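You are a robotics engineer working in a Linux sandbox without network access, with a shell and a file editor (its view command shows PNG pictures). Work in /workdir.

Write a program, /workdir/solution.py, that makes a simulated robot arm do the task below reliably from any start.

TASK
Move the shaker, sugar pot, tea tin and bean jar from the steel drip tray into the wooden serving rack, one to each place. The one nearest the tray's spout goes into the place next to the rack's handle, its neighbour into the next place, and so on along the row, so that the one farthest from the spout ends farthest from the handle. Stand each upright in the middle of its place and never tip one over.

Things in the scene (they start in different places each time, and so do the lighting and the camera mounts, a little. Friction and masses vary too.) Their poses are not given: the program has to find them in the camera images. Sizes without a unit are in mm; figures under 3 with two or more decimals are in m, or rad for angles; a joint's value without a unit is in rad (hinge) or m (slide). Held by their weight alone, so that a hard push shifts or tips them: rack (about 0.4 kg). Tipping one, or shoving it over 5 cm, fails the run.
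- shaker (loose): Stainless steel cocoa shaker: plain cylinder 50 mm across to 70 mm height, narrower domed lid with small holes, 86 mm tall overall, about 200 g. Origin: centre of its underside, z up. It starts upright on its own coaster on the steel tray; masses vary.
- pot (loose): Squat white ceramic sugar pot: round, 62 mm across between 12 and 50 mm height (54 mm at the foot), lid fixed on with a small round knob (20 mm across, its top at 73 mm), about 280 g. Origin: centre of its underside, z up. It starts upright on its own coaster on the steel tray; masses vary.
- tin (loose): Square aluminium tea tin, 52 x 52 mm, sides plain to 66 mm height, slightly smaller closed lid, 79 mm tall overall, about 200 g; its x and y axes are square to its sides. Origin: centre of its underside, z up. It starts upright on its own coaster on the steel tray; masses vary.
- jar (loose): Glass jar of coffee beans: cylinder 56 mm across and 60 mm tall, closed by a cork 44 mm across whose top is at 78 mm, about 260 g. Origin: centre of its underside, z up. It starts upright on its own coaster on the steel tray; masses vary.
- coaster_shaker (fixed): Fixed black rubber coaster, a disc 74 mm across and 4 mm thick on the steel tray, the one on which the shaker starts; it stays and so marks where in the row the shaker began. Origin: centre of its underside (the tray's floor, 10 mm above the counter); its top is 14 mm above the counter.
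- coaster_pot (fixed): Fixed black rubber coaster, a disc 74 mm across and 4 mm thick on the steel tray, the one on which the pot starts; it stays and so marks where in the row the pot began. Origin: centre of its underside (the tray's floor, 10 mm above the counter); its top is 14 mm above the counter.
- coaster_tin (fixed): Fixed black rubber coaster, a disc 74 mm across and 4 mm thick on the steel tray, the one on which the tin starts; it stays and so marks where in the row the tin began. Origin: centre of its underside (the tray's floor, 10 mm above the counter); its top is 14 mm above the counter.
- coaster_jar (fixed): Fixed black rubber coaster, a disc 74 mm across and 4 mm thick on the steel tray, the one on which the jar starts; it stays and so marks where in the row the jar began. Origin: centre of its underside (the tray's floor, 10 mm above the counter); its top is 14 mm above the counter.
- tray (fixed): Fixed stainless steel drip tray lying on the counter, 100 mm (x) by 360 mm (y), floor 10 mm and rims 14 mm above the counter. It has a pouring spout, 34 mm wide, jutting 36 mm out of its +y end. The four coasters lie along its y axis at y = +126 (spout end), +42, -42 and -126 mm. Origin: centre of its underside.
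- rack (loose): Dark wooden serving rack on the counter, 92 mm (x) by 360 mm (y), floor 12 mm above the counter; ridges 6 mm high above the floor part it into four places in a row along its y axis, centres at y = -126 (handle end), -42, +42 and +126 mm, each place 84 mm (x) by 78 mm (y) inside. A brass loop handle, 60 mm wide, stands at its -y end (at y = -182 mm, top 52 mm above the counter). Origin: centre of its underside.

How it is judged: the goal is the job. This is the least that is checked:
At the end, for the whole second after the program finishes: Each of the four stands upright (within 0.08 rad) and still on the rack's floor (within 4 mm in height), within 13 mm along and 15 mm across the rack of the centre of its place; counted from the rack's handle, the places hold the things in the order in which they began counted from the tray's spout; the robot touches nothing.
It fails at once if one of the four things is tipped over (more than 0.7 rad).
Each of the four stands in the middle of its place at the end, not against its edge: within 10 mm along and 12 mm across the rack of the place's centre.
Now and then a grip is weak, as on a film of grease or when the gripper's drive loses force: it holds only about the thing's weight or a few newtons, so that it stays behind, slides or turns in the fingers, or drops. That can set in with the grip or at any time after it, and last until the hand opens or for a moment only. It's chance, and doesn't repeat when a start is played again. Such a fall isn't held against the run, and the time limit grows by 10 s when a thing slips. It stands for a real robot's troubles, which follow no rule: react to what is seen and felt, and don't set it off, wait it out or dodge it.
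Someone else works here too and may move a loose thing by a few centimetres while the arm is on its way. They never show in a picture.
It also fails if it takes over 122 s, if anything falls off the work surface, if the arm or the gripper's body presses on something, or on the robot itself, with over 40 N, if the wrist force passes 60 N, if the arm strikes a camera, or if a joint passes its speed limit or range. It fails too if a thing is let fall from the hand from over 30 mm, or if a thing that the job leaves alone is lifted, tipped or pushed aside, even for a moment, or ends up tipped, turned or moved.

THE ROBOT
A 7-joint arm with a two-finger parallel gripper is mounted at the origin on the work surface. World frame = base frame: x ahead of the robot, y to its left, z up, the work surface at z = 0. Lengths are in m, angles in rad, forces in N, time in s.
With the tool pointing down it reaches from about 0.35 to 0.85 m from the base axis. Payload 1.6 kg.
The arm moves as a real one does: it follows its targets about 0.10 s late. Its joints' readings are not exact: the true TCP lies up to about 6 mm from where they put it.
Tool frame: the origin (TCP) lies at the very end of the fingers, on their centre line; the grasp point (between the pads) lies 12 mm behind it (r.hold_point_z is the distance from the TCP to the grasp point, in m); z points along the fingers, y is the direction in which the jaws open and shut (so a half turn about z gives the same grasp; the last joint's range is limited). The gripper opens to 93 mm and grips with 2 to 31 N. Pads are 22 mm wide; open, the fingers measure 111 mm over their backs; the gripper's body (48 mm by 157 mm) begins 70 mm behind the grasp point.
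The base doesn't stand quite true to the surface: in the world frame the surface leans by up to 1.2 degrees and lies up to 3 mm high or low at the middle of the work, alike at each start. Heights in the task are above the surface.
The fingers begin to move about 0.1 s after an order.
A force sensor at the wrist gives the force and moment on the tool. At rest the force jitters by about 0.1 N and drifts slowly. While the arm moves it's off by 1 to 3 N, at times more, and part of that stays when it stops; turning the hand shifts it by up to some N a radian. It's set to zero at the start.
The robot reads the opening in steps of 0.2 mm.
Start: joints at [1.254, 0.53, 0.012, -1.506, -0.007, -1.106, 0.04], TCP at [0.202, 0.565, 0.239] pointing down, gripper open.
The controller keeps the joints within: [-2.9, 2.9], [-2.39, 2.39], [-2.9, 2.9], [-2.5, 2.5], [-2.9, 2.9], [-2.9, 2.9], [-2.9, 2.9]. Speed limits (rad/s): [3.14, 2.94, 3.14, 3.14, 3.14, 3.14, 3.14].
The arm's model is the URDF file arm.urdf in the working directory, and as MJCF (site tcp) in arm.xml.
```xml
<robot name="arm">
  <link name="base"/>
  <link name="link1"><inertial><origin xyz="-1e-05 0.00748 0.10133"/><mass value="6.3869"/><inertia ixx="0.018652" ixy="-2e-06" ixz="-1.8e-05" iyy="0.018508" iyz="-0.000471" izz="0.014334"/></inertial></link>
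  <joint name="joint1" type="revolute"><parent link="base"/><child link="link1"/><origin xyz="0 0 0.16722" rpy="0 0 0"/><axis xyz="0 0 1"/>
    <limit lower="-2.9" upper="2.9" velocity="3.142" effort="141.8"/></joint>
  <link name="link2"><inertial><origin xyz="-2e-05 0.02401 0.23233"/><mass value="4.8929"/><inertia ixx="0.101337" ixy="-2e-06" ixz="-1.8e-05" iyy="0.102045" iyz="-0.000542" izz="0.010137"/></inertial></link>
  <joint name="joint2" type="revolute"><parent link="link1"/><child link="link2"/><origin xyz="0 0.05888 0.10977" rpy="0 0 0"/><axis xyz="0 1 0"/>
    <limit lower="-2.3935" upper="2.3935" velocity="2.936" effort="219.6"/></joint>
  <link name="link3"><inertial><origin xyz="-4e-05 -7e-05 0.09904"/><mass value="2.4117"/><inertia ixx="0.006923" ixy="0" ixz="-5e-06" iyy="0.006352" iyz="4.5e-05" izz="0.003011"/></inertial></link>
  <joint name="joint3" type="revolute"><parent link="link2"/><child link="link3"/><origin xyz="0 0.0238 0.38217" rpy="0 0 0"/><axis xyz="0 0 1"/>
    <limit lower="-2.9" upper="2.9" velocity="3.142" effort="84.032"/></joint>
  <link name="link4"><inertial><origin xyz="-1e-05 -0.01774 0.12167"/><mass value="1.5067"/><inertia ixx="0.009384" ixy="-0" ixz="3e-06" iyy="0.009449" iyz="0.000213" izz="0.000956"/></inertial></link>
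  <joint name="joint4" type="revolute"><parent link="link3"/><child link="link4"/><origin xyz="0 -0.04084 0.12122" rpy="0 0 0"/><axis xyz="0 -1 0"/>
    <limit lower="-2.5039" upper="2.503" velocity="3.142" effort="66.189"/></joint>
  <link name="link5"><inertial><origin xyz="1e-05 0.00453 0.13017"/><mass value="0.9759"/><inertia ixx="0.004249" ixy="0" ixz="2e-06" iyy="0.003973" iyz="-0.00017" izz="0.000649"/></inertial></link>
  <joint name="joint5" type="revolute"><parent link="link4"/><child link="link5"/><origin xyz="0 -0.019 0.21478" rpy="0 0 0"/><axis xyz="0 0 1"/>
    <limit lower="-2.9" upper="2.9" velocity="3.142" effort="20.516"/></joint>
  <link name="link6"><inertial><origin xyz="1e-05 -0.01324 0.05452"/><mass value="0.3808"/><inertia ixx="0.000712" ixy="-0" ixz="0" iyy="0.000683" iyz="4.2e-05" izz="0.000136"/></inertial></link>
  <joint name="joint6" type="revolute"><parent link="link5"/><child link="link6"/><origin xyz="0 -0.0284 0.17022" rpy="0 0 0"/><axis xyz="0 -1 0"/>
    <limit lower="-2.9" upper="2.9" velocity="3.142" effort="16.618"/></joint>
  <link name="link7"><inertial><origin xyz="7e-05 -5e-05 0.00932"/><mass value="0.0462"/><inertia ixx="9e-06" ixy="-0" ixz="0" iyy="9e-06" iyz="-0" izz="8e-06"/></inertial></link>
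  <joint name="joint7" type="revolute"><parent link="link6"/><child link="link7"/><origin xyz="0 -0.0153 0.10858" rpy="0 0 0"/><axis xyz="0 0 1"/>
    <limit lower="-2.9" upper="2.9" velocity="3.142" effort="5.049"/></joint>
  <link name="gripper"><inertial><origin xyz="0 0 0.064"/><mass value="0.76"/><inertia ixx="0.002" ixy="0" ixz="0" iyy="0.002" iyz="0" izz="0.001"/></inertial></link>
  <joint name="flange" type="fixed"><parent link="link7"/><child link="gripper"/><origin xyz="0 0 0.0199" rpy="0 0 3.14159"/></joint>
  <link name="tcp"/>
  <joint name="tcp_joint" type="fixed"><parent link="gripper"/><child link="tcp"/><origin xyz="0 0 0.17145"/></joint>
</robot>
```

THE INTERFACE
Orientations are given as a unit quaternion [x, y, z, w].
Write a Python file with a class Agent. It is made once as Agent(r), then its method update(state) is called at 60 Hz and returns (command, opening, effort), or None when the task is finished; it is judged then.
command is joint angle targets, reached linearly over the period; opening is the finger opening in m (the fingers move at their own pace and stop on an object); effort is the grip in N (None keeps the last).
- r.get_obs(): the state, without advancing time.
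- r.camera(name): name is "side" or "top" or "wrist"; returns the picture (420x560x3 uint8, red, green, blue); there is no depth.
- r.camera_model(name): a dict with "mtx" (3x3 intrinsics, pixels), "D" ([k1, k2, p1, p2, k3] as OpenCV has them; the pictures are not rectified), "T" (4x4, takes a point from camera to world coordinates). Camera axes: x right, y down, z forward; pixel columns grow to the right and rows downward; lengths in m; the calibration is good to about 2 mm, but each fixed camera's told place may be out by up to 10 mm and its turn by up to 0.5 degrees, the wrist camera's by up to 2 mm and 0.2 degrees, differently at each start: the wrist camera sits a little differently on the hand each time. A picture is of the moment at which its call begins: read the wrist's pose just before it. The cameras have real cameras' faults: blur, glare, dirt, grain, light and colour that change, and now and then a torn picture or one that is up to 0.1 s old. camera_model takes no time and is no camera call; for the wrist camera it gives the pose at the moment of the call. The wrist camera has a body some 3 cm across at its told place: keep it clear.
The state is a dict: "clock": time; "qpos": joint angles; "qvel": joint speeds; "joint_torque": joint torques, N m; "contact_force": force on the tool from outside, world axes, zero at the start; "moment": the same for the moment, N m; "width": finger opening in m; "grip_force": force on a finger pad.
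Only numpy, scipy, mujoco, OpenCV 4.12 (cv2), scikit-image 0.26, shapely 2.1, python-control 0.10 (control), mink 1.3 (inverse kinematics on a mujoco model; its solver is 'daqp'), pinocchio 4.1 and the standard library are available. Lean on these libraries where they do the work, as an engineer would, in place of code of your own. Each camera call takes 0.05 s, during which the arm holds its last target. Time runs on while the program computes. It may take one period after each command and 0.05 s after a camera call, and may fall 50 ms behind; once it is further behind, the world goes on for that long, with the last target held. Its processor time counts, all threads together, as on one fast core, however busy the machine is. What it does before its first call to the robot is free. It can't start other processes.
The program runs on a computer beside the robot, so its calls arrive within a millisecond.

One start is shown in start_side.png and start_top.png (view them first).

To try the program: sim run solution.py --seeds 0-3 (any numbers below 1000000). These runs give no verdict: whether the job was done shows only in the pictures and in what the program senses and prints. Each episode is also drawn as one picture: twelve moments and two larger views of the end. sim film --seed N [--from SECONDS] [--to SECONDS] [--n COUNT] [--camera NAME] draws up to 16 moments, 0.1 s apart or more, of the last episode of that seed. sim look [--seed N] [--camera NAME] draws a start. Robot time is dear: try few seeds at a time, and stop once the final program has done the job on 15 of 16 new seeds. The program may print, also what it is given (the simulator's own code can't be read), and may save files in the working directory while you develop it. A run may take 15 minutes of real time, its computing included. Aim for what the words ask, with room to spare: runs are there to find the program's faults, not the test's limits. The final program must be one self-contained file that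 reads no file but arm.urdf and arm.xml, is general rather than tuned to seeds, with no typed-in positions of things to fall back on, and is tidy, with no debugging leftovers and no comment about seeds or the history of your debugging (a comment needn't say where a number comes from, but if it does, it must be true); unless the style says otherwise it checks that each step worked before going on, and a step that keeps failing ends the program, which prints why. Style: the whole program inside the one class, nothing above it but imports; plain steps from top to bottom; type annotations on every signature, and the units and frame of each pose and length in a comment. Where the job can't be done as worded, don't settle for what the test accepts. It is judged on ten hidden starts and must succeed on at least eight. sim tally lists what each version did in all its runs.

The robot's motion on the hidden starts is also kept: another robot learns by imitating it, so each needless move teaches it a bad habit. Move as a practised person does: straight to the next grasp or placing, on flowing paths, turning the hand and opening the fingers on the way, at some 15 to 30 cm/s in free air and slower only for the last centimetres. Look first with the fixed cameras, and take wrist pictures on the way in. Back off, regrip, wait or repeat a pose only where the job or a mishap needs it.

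View /workdir/start_side.png

View /workdir/start_top.png

```bash
cd /workdir; ls -la; cat arm.xml; sim --help; nproc; python -V
```

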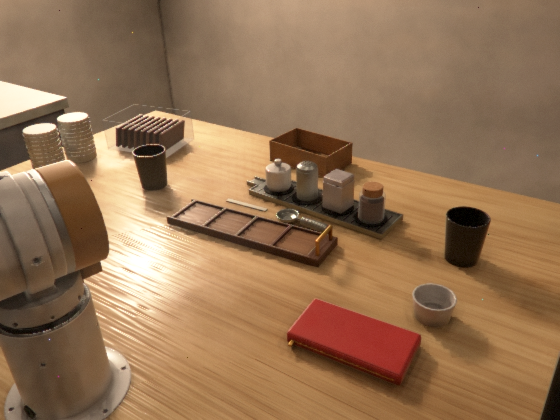

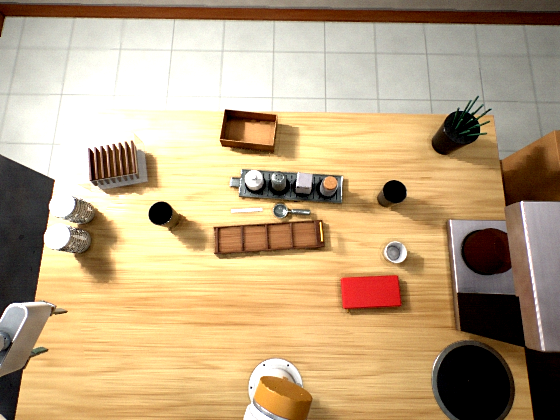

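```text
total 688
drwxr-xr-x  3 agent agent   4096 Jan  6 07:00 .
drwxr-xr-x 23 root  root    4096 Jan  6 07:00 ..
-rw-r--r--  1 agent agent   3467 Jan  1  1970 arm.urdf
-rw-r--r--  1 agent agent   2404 Jan  1  1970 arm.xml
drwxr-xr-x  2 agent agent   4096 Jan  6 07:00 pics
-rw-r--r--  1 agent agent 343548 Jan  1  1970 start_side.png
-rw-r--r--  1 agent agent 339477 Jan  1  1970 start_top.png
<mujoco model="arm">
  <compiler angle="radian" eulerseq="XYZ"/>
  <worldbody>
    <body name="link1" pos="0 0 0.16722" euler="0 0 0">
      <joint name="joint1" axis="0 0 1" range="-2.9 2.9" armature="4.08"/>
      <inertial pos="-1e-05 0.00748 0.10133" mass="6.3869" fullinertia="0.018652 0.018508 0.014334 -2e-06 -1.8e-05 -0.000471"/>
      <body name="link2" pos="0 0.05888 0.10977" euler="0 0 0">
        <joint name="joint2" axis="0 1 0" range="-2.3935 2.3935" armature="10.9"/>
        <inertial pos="-2e-05 0.02401 0.23233" mass="4.8929" fullinertia="0.101337 0.102045 0.010137 -2e-06 -1.8e-05 -0.000542"/>
        <body name="link3" pos="0 0.0238 0.38217" euler="0 0 0">
          <joint name="joint3" axis="0 0 1" range="-2.9 2.9" armature="2.23"/>
          <inertial pos="-4e-05 -7e-05 0.09904" mass="2.4117" fullinertia="0.006923 0.006352 0.003011 0 -5e-06 4.5e-05"/>
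          <body name="link4" pos="0 -0.04084 0.12122" euler="0 0 0">
            <joint name="joint4" axis="0 -1 0" range="-2.5039 2.503" armature="1.46"/>
            <inertial pos="-1e-05 -0.01774 0.12167" mass="1.5067" fullinertia="0.009384 0.009449 0.000956 -0 3e-06 0.000213"/>
            <body name="link5" pos="0 -0.019 0.21478" euler="0 0 0">
              <joint name="joint5" axis="0 0 1" range="-2.9 2.9" armature="0.145"/>
              <inertial pos="1e-05 0.00453 0.13017" mass="0.9759" fullinertia="0.004249 0.003973 0.000649 0 2e-06 -0.00017"/>
              <body name="link6" pos="0 -0.0284 0.17022" euler="0 0 0">
                <joint name="joint6" axis="0 -1 0" range="-2.9 2.9" armature="0.119"/>
                <inertial pos="1e-05 -0.01324 0.05452" mass="0.3808" fullinertia="0.000712 0.000683 0.000136 -0 0 4.2e-05"/>
                <body name="link7" pos="0 -0.0153 0.10858" euler="0 0 0">
                  <joint name="joint7" axis="0 0 1" range="-2.9 2.9" armature="0.00913"/>
                  <inertial pos="7e-05 -5e-05 0.00932" mass="0.0462" fullinertia="9e-06 9e-06 8e-06 -0 0 -0"/>
                  <body name="gripper" pos="0 0 0.0199" euler="0 0 3.14159">
                    <inertial pos="0 0 0.064" mass="0.76" diaginertia="0.002 0.002 0.001"/>
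                    <site name="tcp" pos="0 0 0.17145"/>
                  </body>
                </body>
              </body>
            </body>
          </body>
        </body>
      </body>
    </body>
  </worldbody>
</mujoco>usage: sim [-h] {run,look,film,tally} ...

positional arguments:
  {run,look,film,tally}

options:
  -h, --help            show this help message and exit
4
Python 3.13.15
```

```bash
cd /workdir; for c in run look film tally; do sim $c --help; done; for s in 0 1 2 3 4 5; do sim look --seed $s; done; ls pics
```

```text
usage: sim run [-h] [--seeds SEEDS] [--film] program

positional arguments:
  program

options:
  -h, --help     show this help message and exit
  --seeds SEEDS
  --film
usage: sim look [-h] [--seed SEED] [--camera CAMERA]

options:
  -h, --help       show this help message and exit
  --seed SEED
  --camera CAMERA
usage: sim film [-h] [--seed SEED] [--from START] [--to STOP] [--n N]
                [--camera CAMERA]

options:
  -h, --help       show this help message and exit
  --seed SEED
  --from START
  --to STOP
  --n N
  --camera CAMERA
usage: sim tally [-h] [program]

positional arguments:
  program

options:
  -h, --help  show this help message and exit
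picture: /workdir/pics/look_1.png
picture: /workdir/pics/look_2.png
picture: /workdir/pics/look_3.png
picture: /workdir/pics/look_4.png
picture: /workdir/pics/look_5.png
picture: /workdir/pics/look_6.png
look_1.png
look_2.png
look_3.png
look_4.png
look_5.png
look_6.png
```

```bash
cd /workdir; python -c "
import cv2,numpy as np
ims=[cv2.imread(f'pics/look_{i}.png') for i in range(1,7)]
print([i.shape for i in ims])
cv2.imwrite('/tmp/m.png',np.vstack([np.hstack(ims[:2]),np.hstack(ims[2:4]),np.hstack(ims[4:])]))"
```

View /tmp/m.png

```text
[(420, 560, 3), (420, 560, 3), (420, 560, 3), (420, 560, 3), (420, 560, 3), (420, 560, 3)]
```

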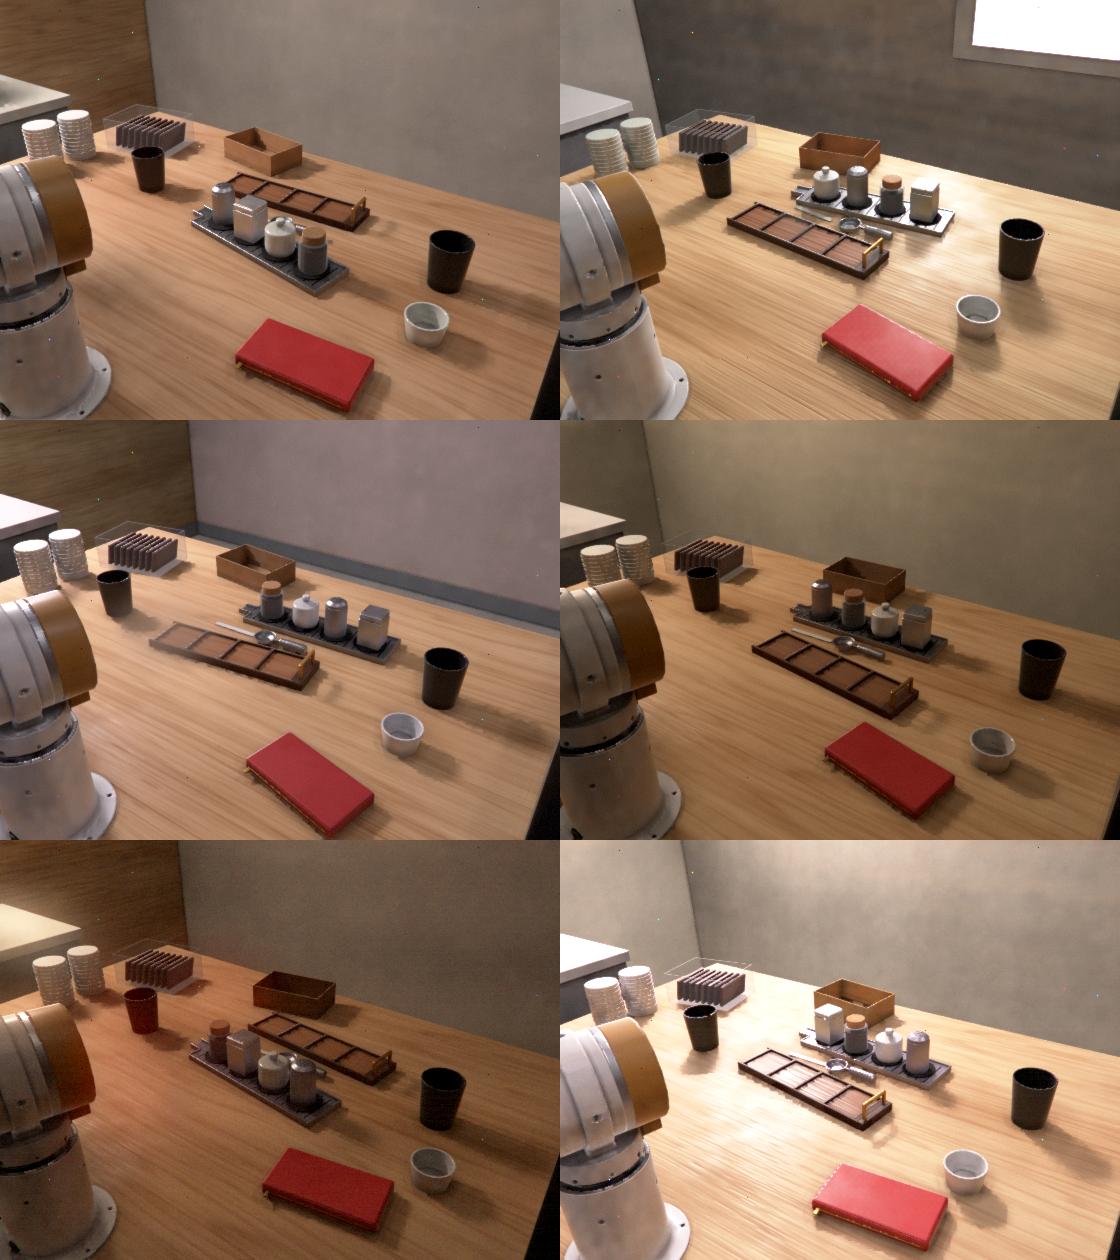

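```bash
cd /workdir; for s in 0 1 2 3 4 5 6 7; do sim look --seed $s --camera top; done; sim look --seed 0 --camera wrist; python -c "
import cv2,numpy as np
ims=[cv2.resize(cv2.imread(f'pics/look_{i}.png')[100:300,150:430],None,fx=2,fy=2,interpolation=cv2.INTER_CUBIC) for i in range(7,15)]
cv2.imwrite('/tmp/m.png',np.vstack([np.hstack(ims[:2]),np.hstack(ims[2:4]),np.hstack(ims[4:6]),np.hstack(ims[6:])]))"
```

View /tmp/m.png

View /workdir/pics/look_15.png

```text
picture: /workdir/pics/look_7.png
picture: /workdir/pics/look_8.png
picture: /workdir/pics/look_9.png
picture: /workdir/pics/look_10.png
picture: /workdir/pics/look_11.png
picture: /workdir/pics/look_12.png
picture: /workdir/pics/look_13.png
picture: /workdir/pics/look_14.png
picture: /workdir/pics/look_15.png
```

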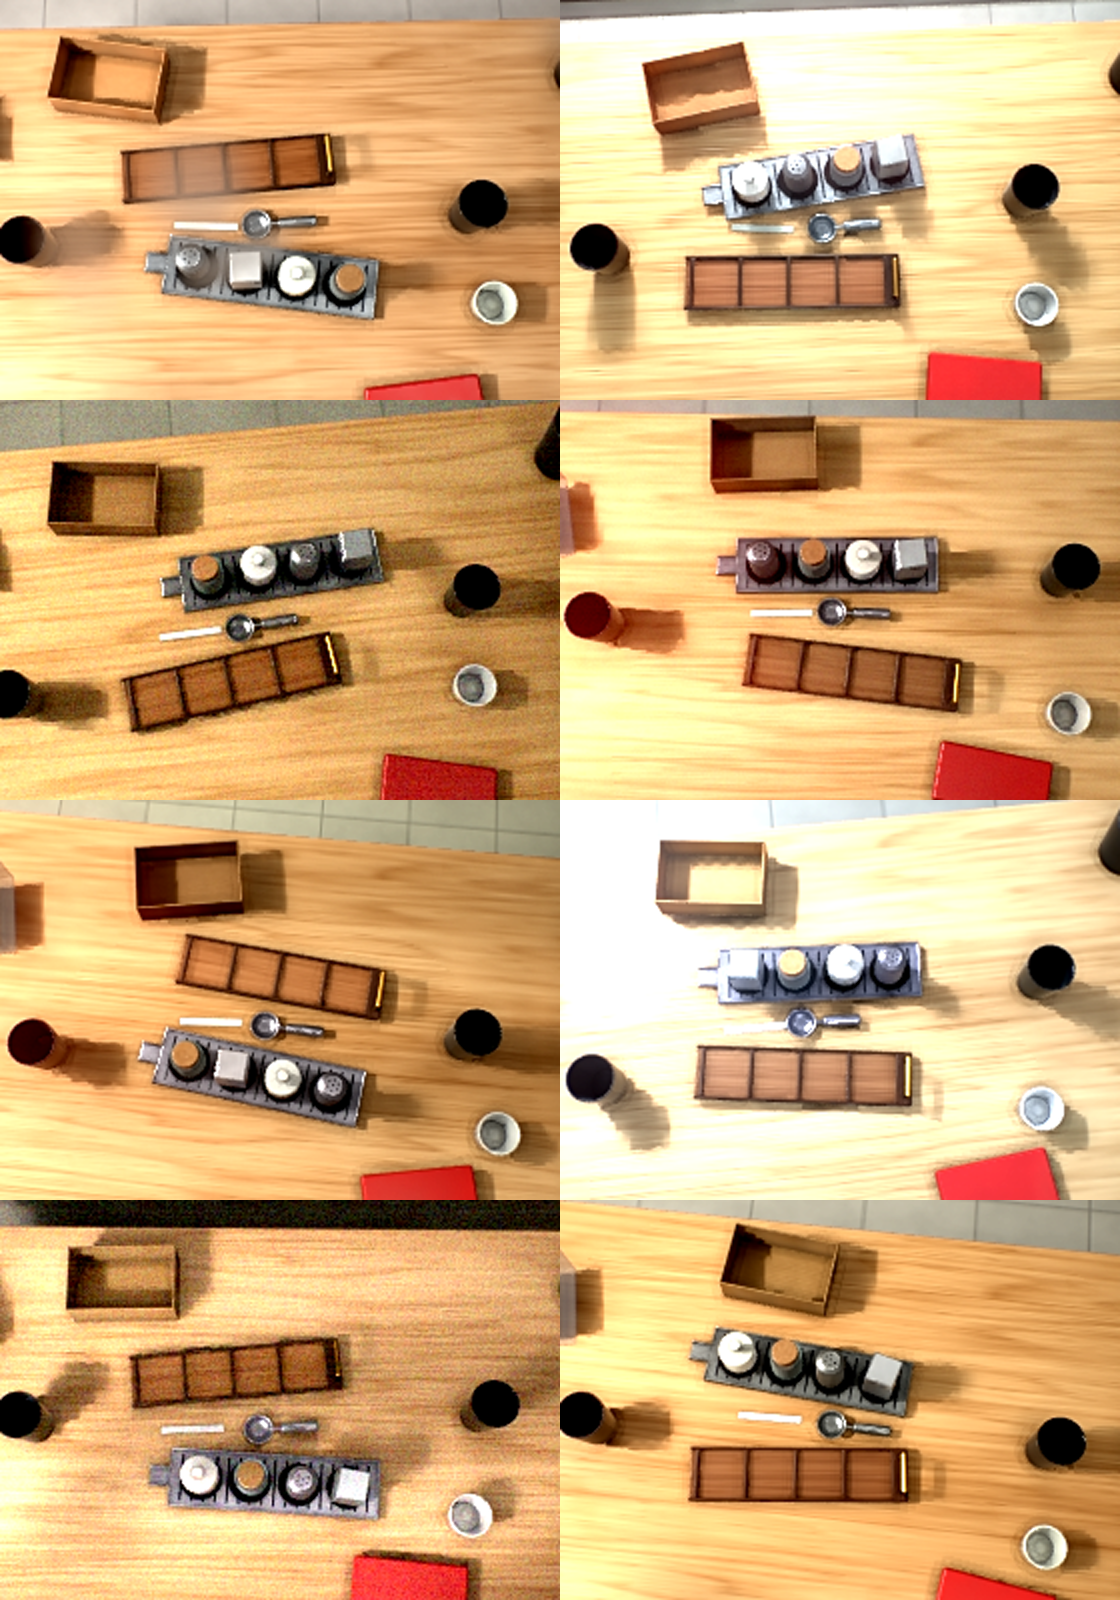

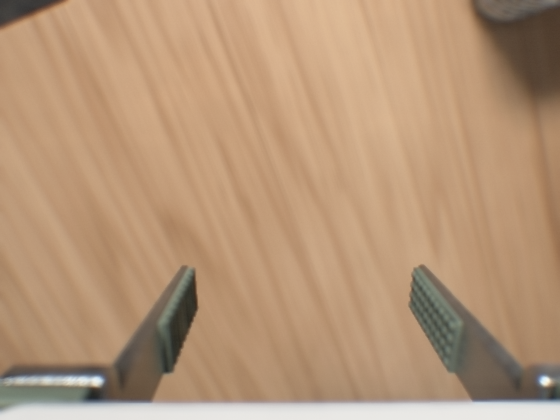

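```bash
cd /workdir; mkdir -p dev data; cat > dev/probe0.py <<'E'
import numpy as np, pickle, time, os
class Agent:
    def __init__(self, r):
        self.r=r
    def update(self, s):
        r=self.r
        d={'s':s}
        for n in ('top','side','wrist'):
            d[n]=(r.camera_model(n),[r.camera(n) for _ in range(3)])
        k=len([f for f in os.listdir('/workdir/data') if f.startswith('p0_')])
        pickle.dump(d,open(f'/workdir/data/p0_{k}.pkl','wb'))
        if k==0:
            print(s, r.hold_point_z, [a for a in dir(r) if a[0]!='_'])
            for n in ('top','side','wrist'): print(n,d[n][0])
        return None
E
time sim run dev/probe0.py --seeds 0-3; ls data
```

```text
seed 0: ran (1.75 s)
  peaks (forces smoothed over 0.04 s; joint_speed as a share of its limit): {'wrist_N': 0.02, 'joint_speed': 0.0}
seed 1: ran (1.75 s)
  peaks (forces smoothed over 0.04 s; joint_speed as a share of its limit): {'wrist_N': 0.02, 'joint_speed': 0.0}
seed 2: ran (1.75 s)
  peaks (forces smoothed over 0.04 s; joint_speed as a share of its limit): {'wrist_N': 0.02, 'joint_speed': 0.0}
  printed:
    {'clock': 0.0, 'qpos': array([ 1.25424086,  0.52992802,  0.01188947, -1.50616784, -0.0065976 ,
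           -1.10610507,  0.04040571]), 'qvel': array([ 5.55652401e-04,  2.33415283e-04,  8.06784832e-04, -7.64575997e-04,
            9.62989776e-07,  2.56042790e-04,  3.62009652e-04]), 'joint_torque': array([-2.40899651e-01, -3.11252106e+01, -1.29394960e+00,  8.68903658e+00,
           -4.17597940e-01,  3.73569337e-02, -4.46008519e-03]), 'contact_force': array([0., 0., 0.]), 'moment': array([ 0.00083487,  0.00435557, -0.00237221]), 'grip_force': 0.0, 'width': 0.09321} 0.0115 ['MotionError', 'camera', 'camera_model', 'get_obs', 'hold_point_z']
    top {'mtx': array([[338.8,   0. , 283. ],
           [  0. , 338.8, 208.8],
           [  0. ,   0. ,   1. ]]), 'D': array([0., 0., 0., 0., 0.]), 'T': array([[-0.10198672, -0.97217166,  0.21090512,  0.33143355],
           [-0.99475116,  0.09789653, -0.02977248,  0.01554536],
           [ 0.00829708, -0.21283451, -0.97705303,  1.19042568],
           [ 0.        ,  0.        ,  0.        ,  1.        ]])}
    side {'mtx': array([[528.9375,   0.    , 290.6125],
           [  0.    , 528.9375, 209.0625],
           [  0.    ,   0.    ,   1.    ]]), 'D': array([0.0327, 0.    , 0.    , 0.    , 0.    ]), 'T': array([[ 0.55093273, -0.42210503,  0.71993088, -0.24927431],
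           [-0.83449242, -0.28873889,  0.4693104 , -0.56678573],
           [ 0.00977376, -0.85933532, -0.51131915,  0.64141562],
           [ 0.        ,  0.        ,  0.        ,  1.        ]])}
    wrist {'mtx': array([[381.815  ,   0.     , 282.7375 ],
           [  0.     , 381.29   , 211.29375],
           [  0.     ,   0.     ,   1.     ]]), 'D': array([-0.05506,  0.06144, -0.00035,  0.00123, -0.02112]), 'T': array([[ 9.41207038e-01, -3.23260694e-01, -9.81419186e-02,
             2.21352395e-01],
           [-3.37830127e-01, -9.00320413e-01, -2.74397447e-01,
             6.42594318e-01],
           [ 3.42736203e-04,  2.91420105e-01, -9.56595110e-01,
             3.89773235e-01],
           [ 0.00000000e+00,  0.00000000e+00,  0.00000000e+00,
             1.00000000e+00]])}
seed 3: ran (1.75 s)
  peaks (forces smoothed over 0.04 s; joint_speed as a share of its limit): {'wrist_N': 0.02, 'joint_speed': 0.0}
4 run
p0_0.pkl
p0_1.pkl
p0_2.pkl
p0_3.pkl

real	0m5.111s
user	0m0.028s
sys	0m0.004s
```

```bash
cd /workdir; cat > /tmp/a.py <<'E'
import pickle,numpy as np,mujoco
np.set_printoptions(precision=4,suppress=True)
m=mujoco.MjModel.from_xml_path('arm.xml');d=mujoco.MjData(m)
for k in range(4):
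    D=pickle.load(open(f'data/p0_{k}.pkl','rb'))
    d.qpos[:]=D['s']['qpos'];mujoco.mj_kinematics(m,d)
    T=np.eye(4);T[:3,:3]=d.site_xmat[0].reshape(3,3);T[:3,3]=d.site_xpos[0]
    if k==0:print(T)
    print(np.linalg.inv(T)@D['wrist'][0]['T'])
    print(D['top'][0]['T'][:3,3],D['side'][0]['T'][:3,3],D['top'][0]['mtx'][0],D['wrist'][0]['mtx'][0])
E
python /tmp/a.py; ls pics
```

```text
[[ 0.337   0.9415 -0.0003  0.2021]
 [ 0.9415 -0.337  -0.0005  0.5647]
 [-0.0006 -0.0001 -1.      0.2383]
 [ 0.      0.      0.      1.    ]]
[[-0.0009 -0.9568 -0.2909  0.0798]
 [ 1.     -0.001   0.0002 -0.0081]
 [-0.0004 -0.2909  0.9568 -0.1515]
 [ 0.      0.      0.      1.    ]]
[0.3314 0.0155 1.1904] [-0.2493 -0.5668  0.6414] [338.8   0.  283. ] [381.815    0.     282.7375]
[[-0.0008 -0.9568 -0.2908  0.0798]
 [ 1.     -0.0009  0.0002 -0.0081]
 [-0.0004 -0.2908  0.9568 -0.1515]
 [ 0.      0.      0.      1.    ]]
[0.3164 0.0004 1.1809] [-0.2468 -0.5733  0.619 ] [338.8   0.  283. ] [381.815    0.     282.7375]
[[-0.0008 -0.9568 -0.2908  0.0798]
 [ 1.     -0.0009  0.0002 -0.0081]
 [-0.0005 -0.2908  0.9568 -0.1515]
 [ 0.      0.      0.      1.    ]]
[ 0.3387 -0.0118  1.1629] [-0.2466 -0.5873  0.6042] [338.8   0.  283. ] [381.815    0.     282.7375]
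[[-0.0008 -0.9568 -0.2908  0.0798]
 [ 1.     -0.0009  0.0002 -0.0081]
 [-0.0005 -0.2908  0.9568 -0.1515]
 [ 0.      0.      0.      1.    ]]
[ 0.344  -0.001   1.1905] [-0.2671 -0.5596  0.6067] [338.8   0.  283. ] [381.815    0.     282.7375]
look_1.png
look_10.png
look_11.png
look_12.png
look_13.png
look_14.png
look_15.png
look_2.png
look_3.png
look_4.png
look_5.png
look_6.png
look_7.png
look_8.png
look_9.png
```

```bash
cd /workdir; cat > /tmp/a.py <<'E'
import pickle,numpy as np,cv2
def proj(cm,P):
    T=cm['T'];p=(P-T[:3,3])@T[:3,:3]
    return cv2.projectPoints(p.reshape(-1,3),np.zeros(3),np.zeros(3),cm['mtx'],cm['D'])[0].reshape(P.shape[:-1]+(2,))
out=[]
for k in range(4):
    D=pickle.load(open(f'data/p0_{k}.pkl','rb'))
    X,Y=np.meshgrid(np.arange(0.85,0.35,-.001),np.arange(.3,-.3,-.001),indexing='ij')
    row=[]
    for n in('top','side'):
        uv=proj(D[n][0],np.stack([X,Y,X*0+.014],-1)).astype('f4')
        im=cv2.remap(D[n][1][0],uv,None,cv2.INTER_CUBIC)
        for x in (.4,.5,.6,.7,.8): cv2.line(im,(0,int((.85-x)*1000)),(20,int((.85-x)*1000)),(255,0,0))
        row.append(im)
    out.append(np.hstack(row))
cv2.imwrite('/tmp/m.png',np.vstack(out)[...,::-1])
E
python /tmp/a.py
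```

View /tmp/m.png

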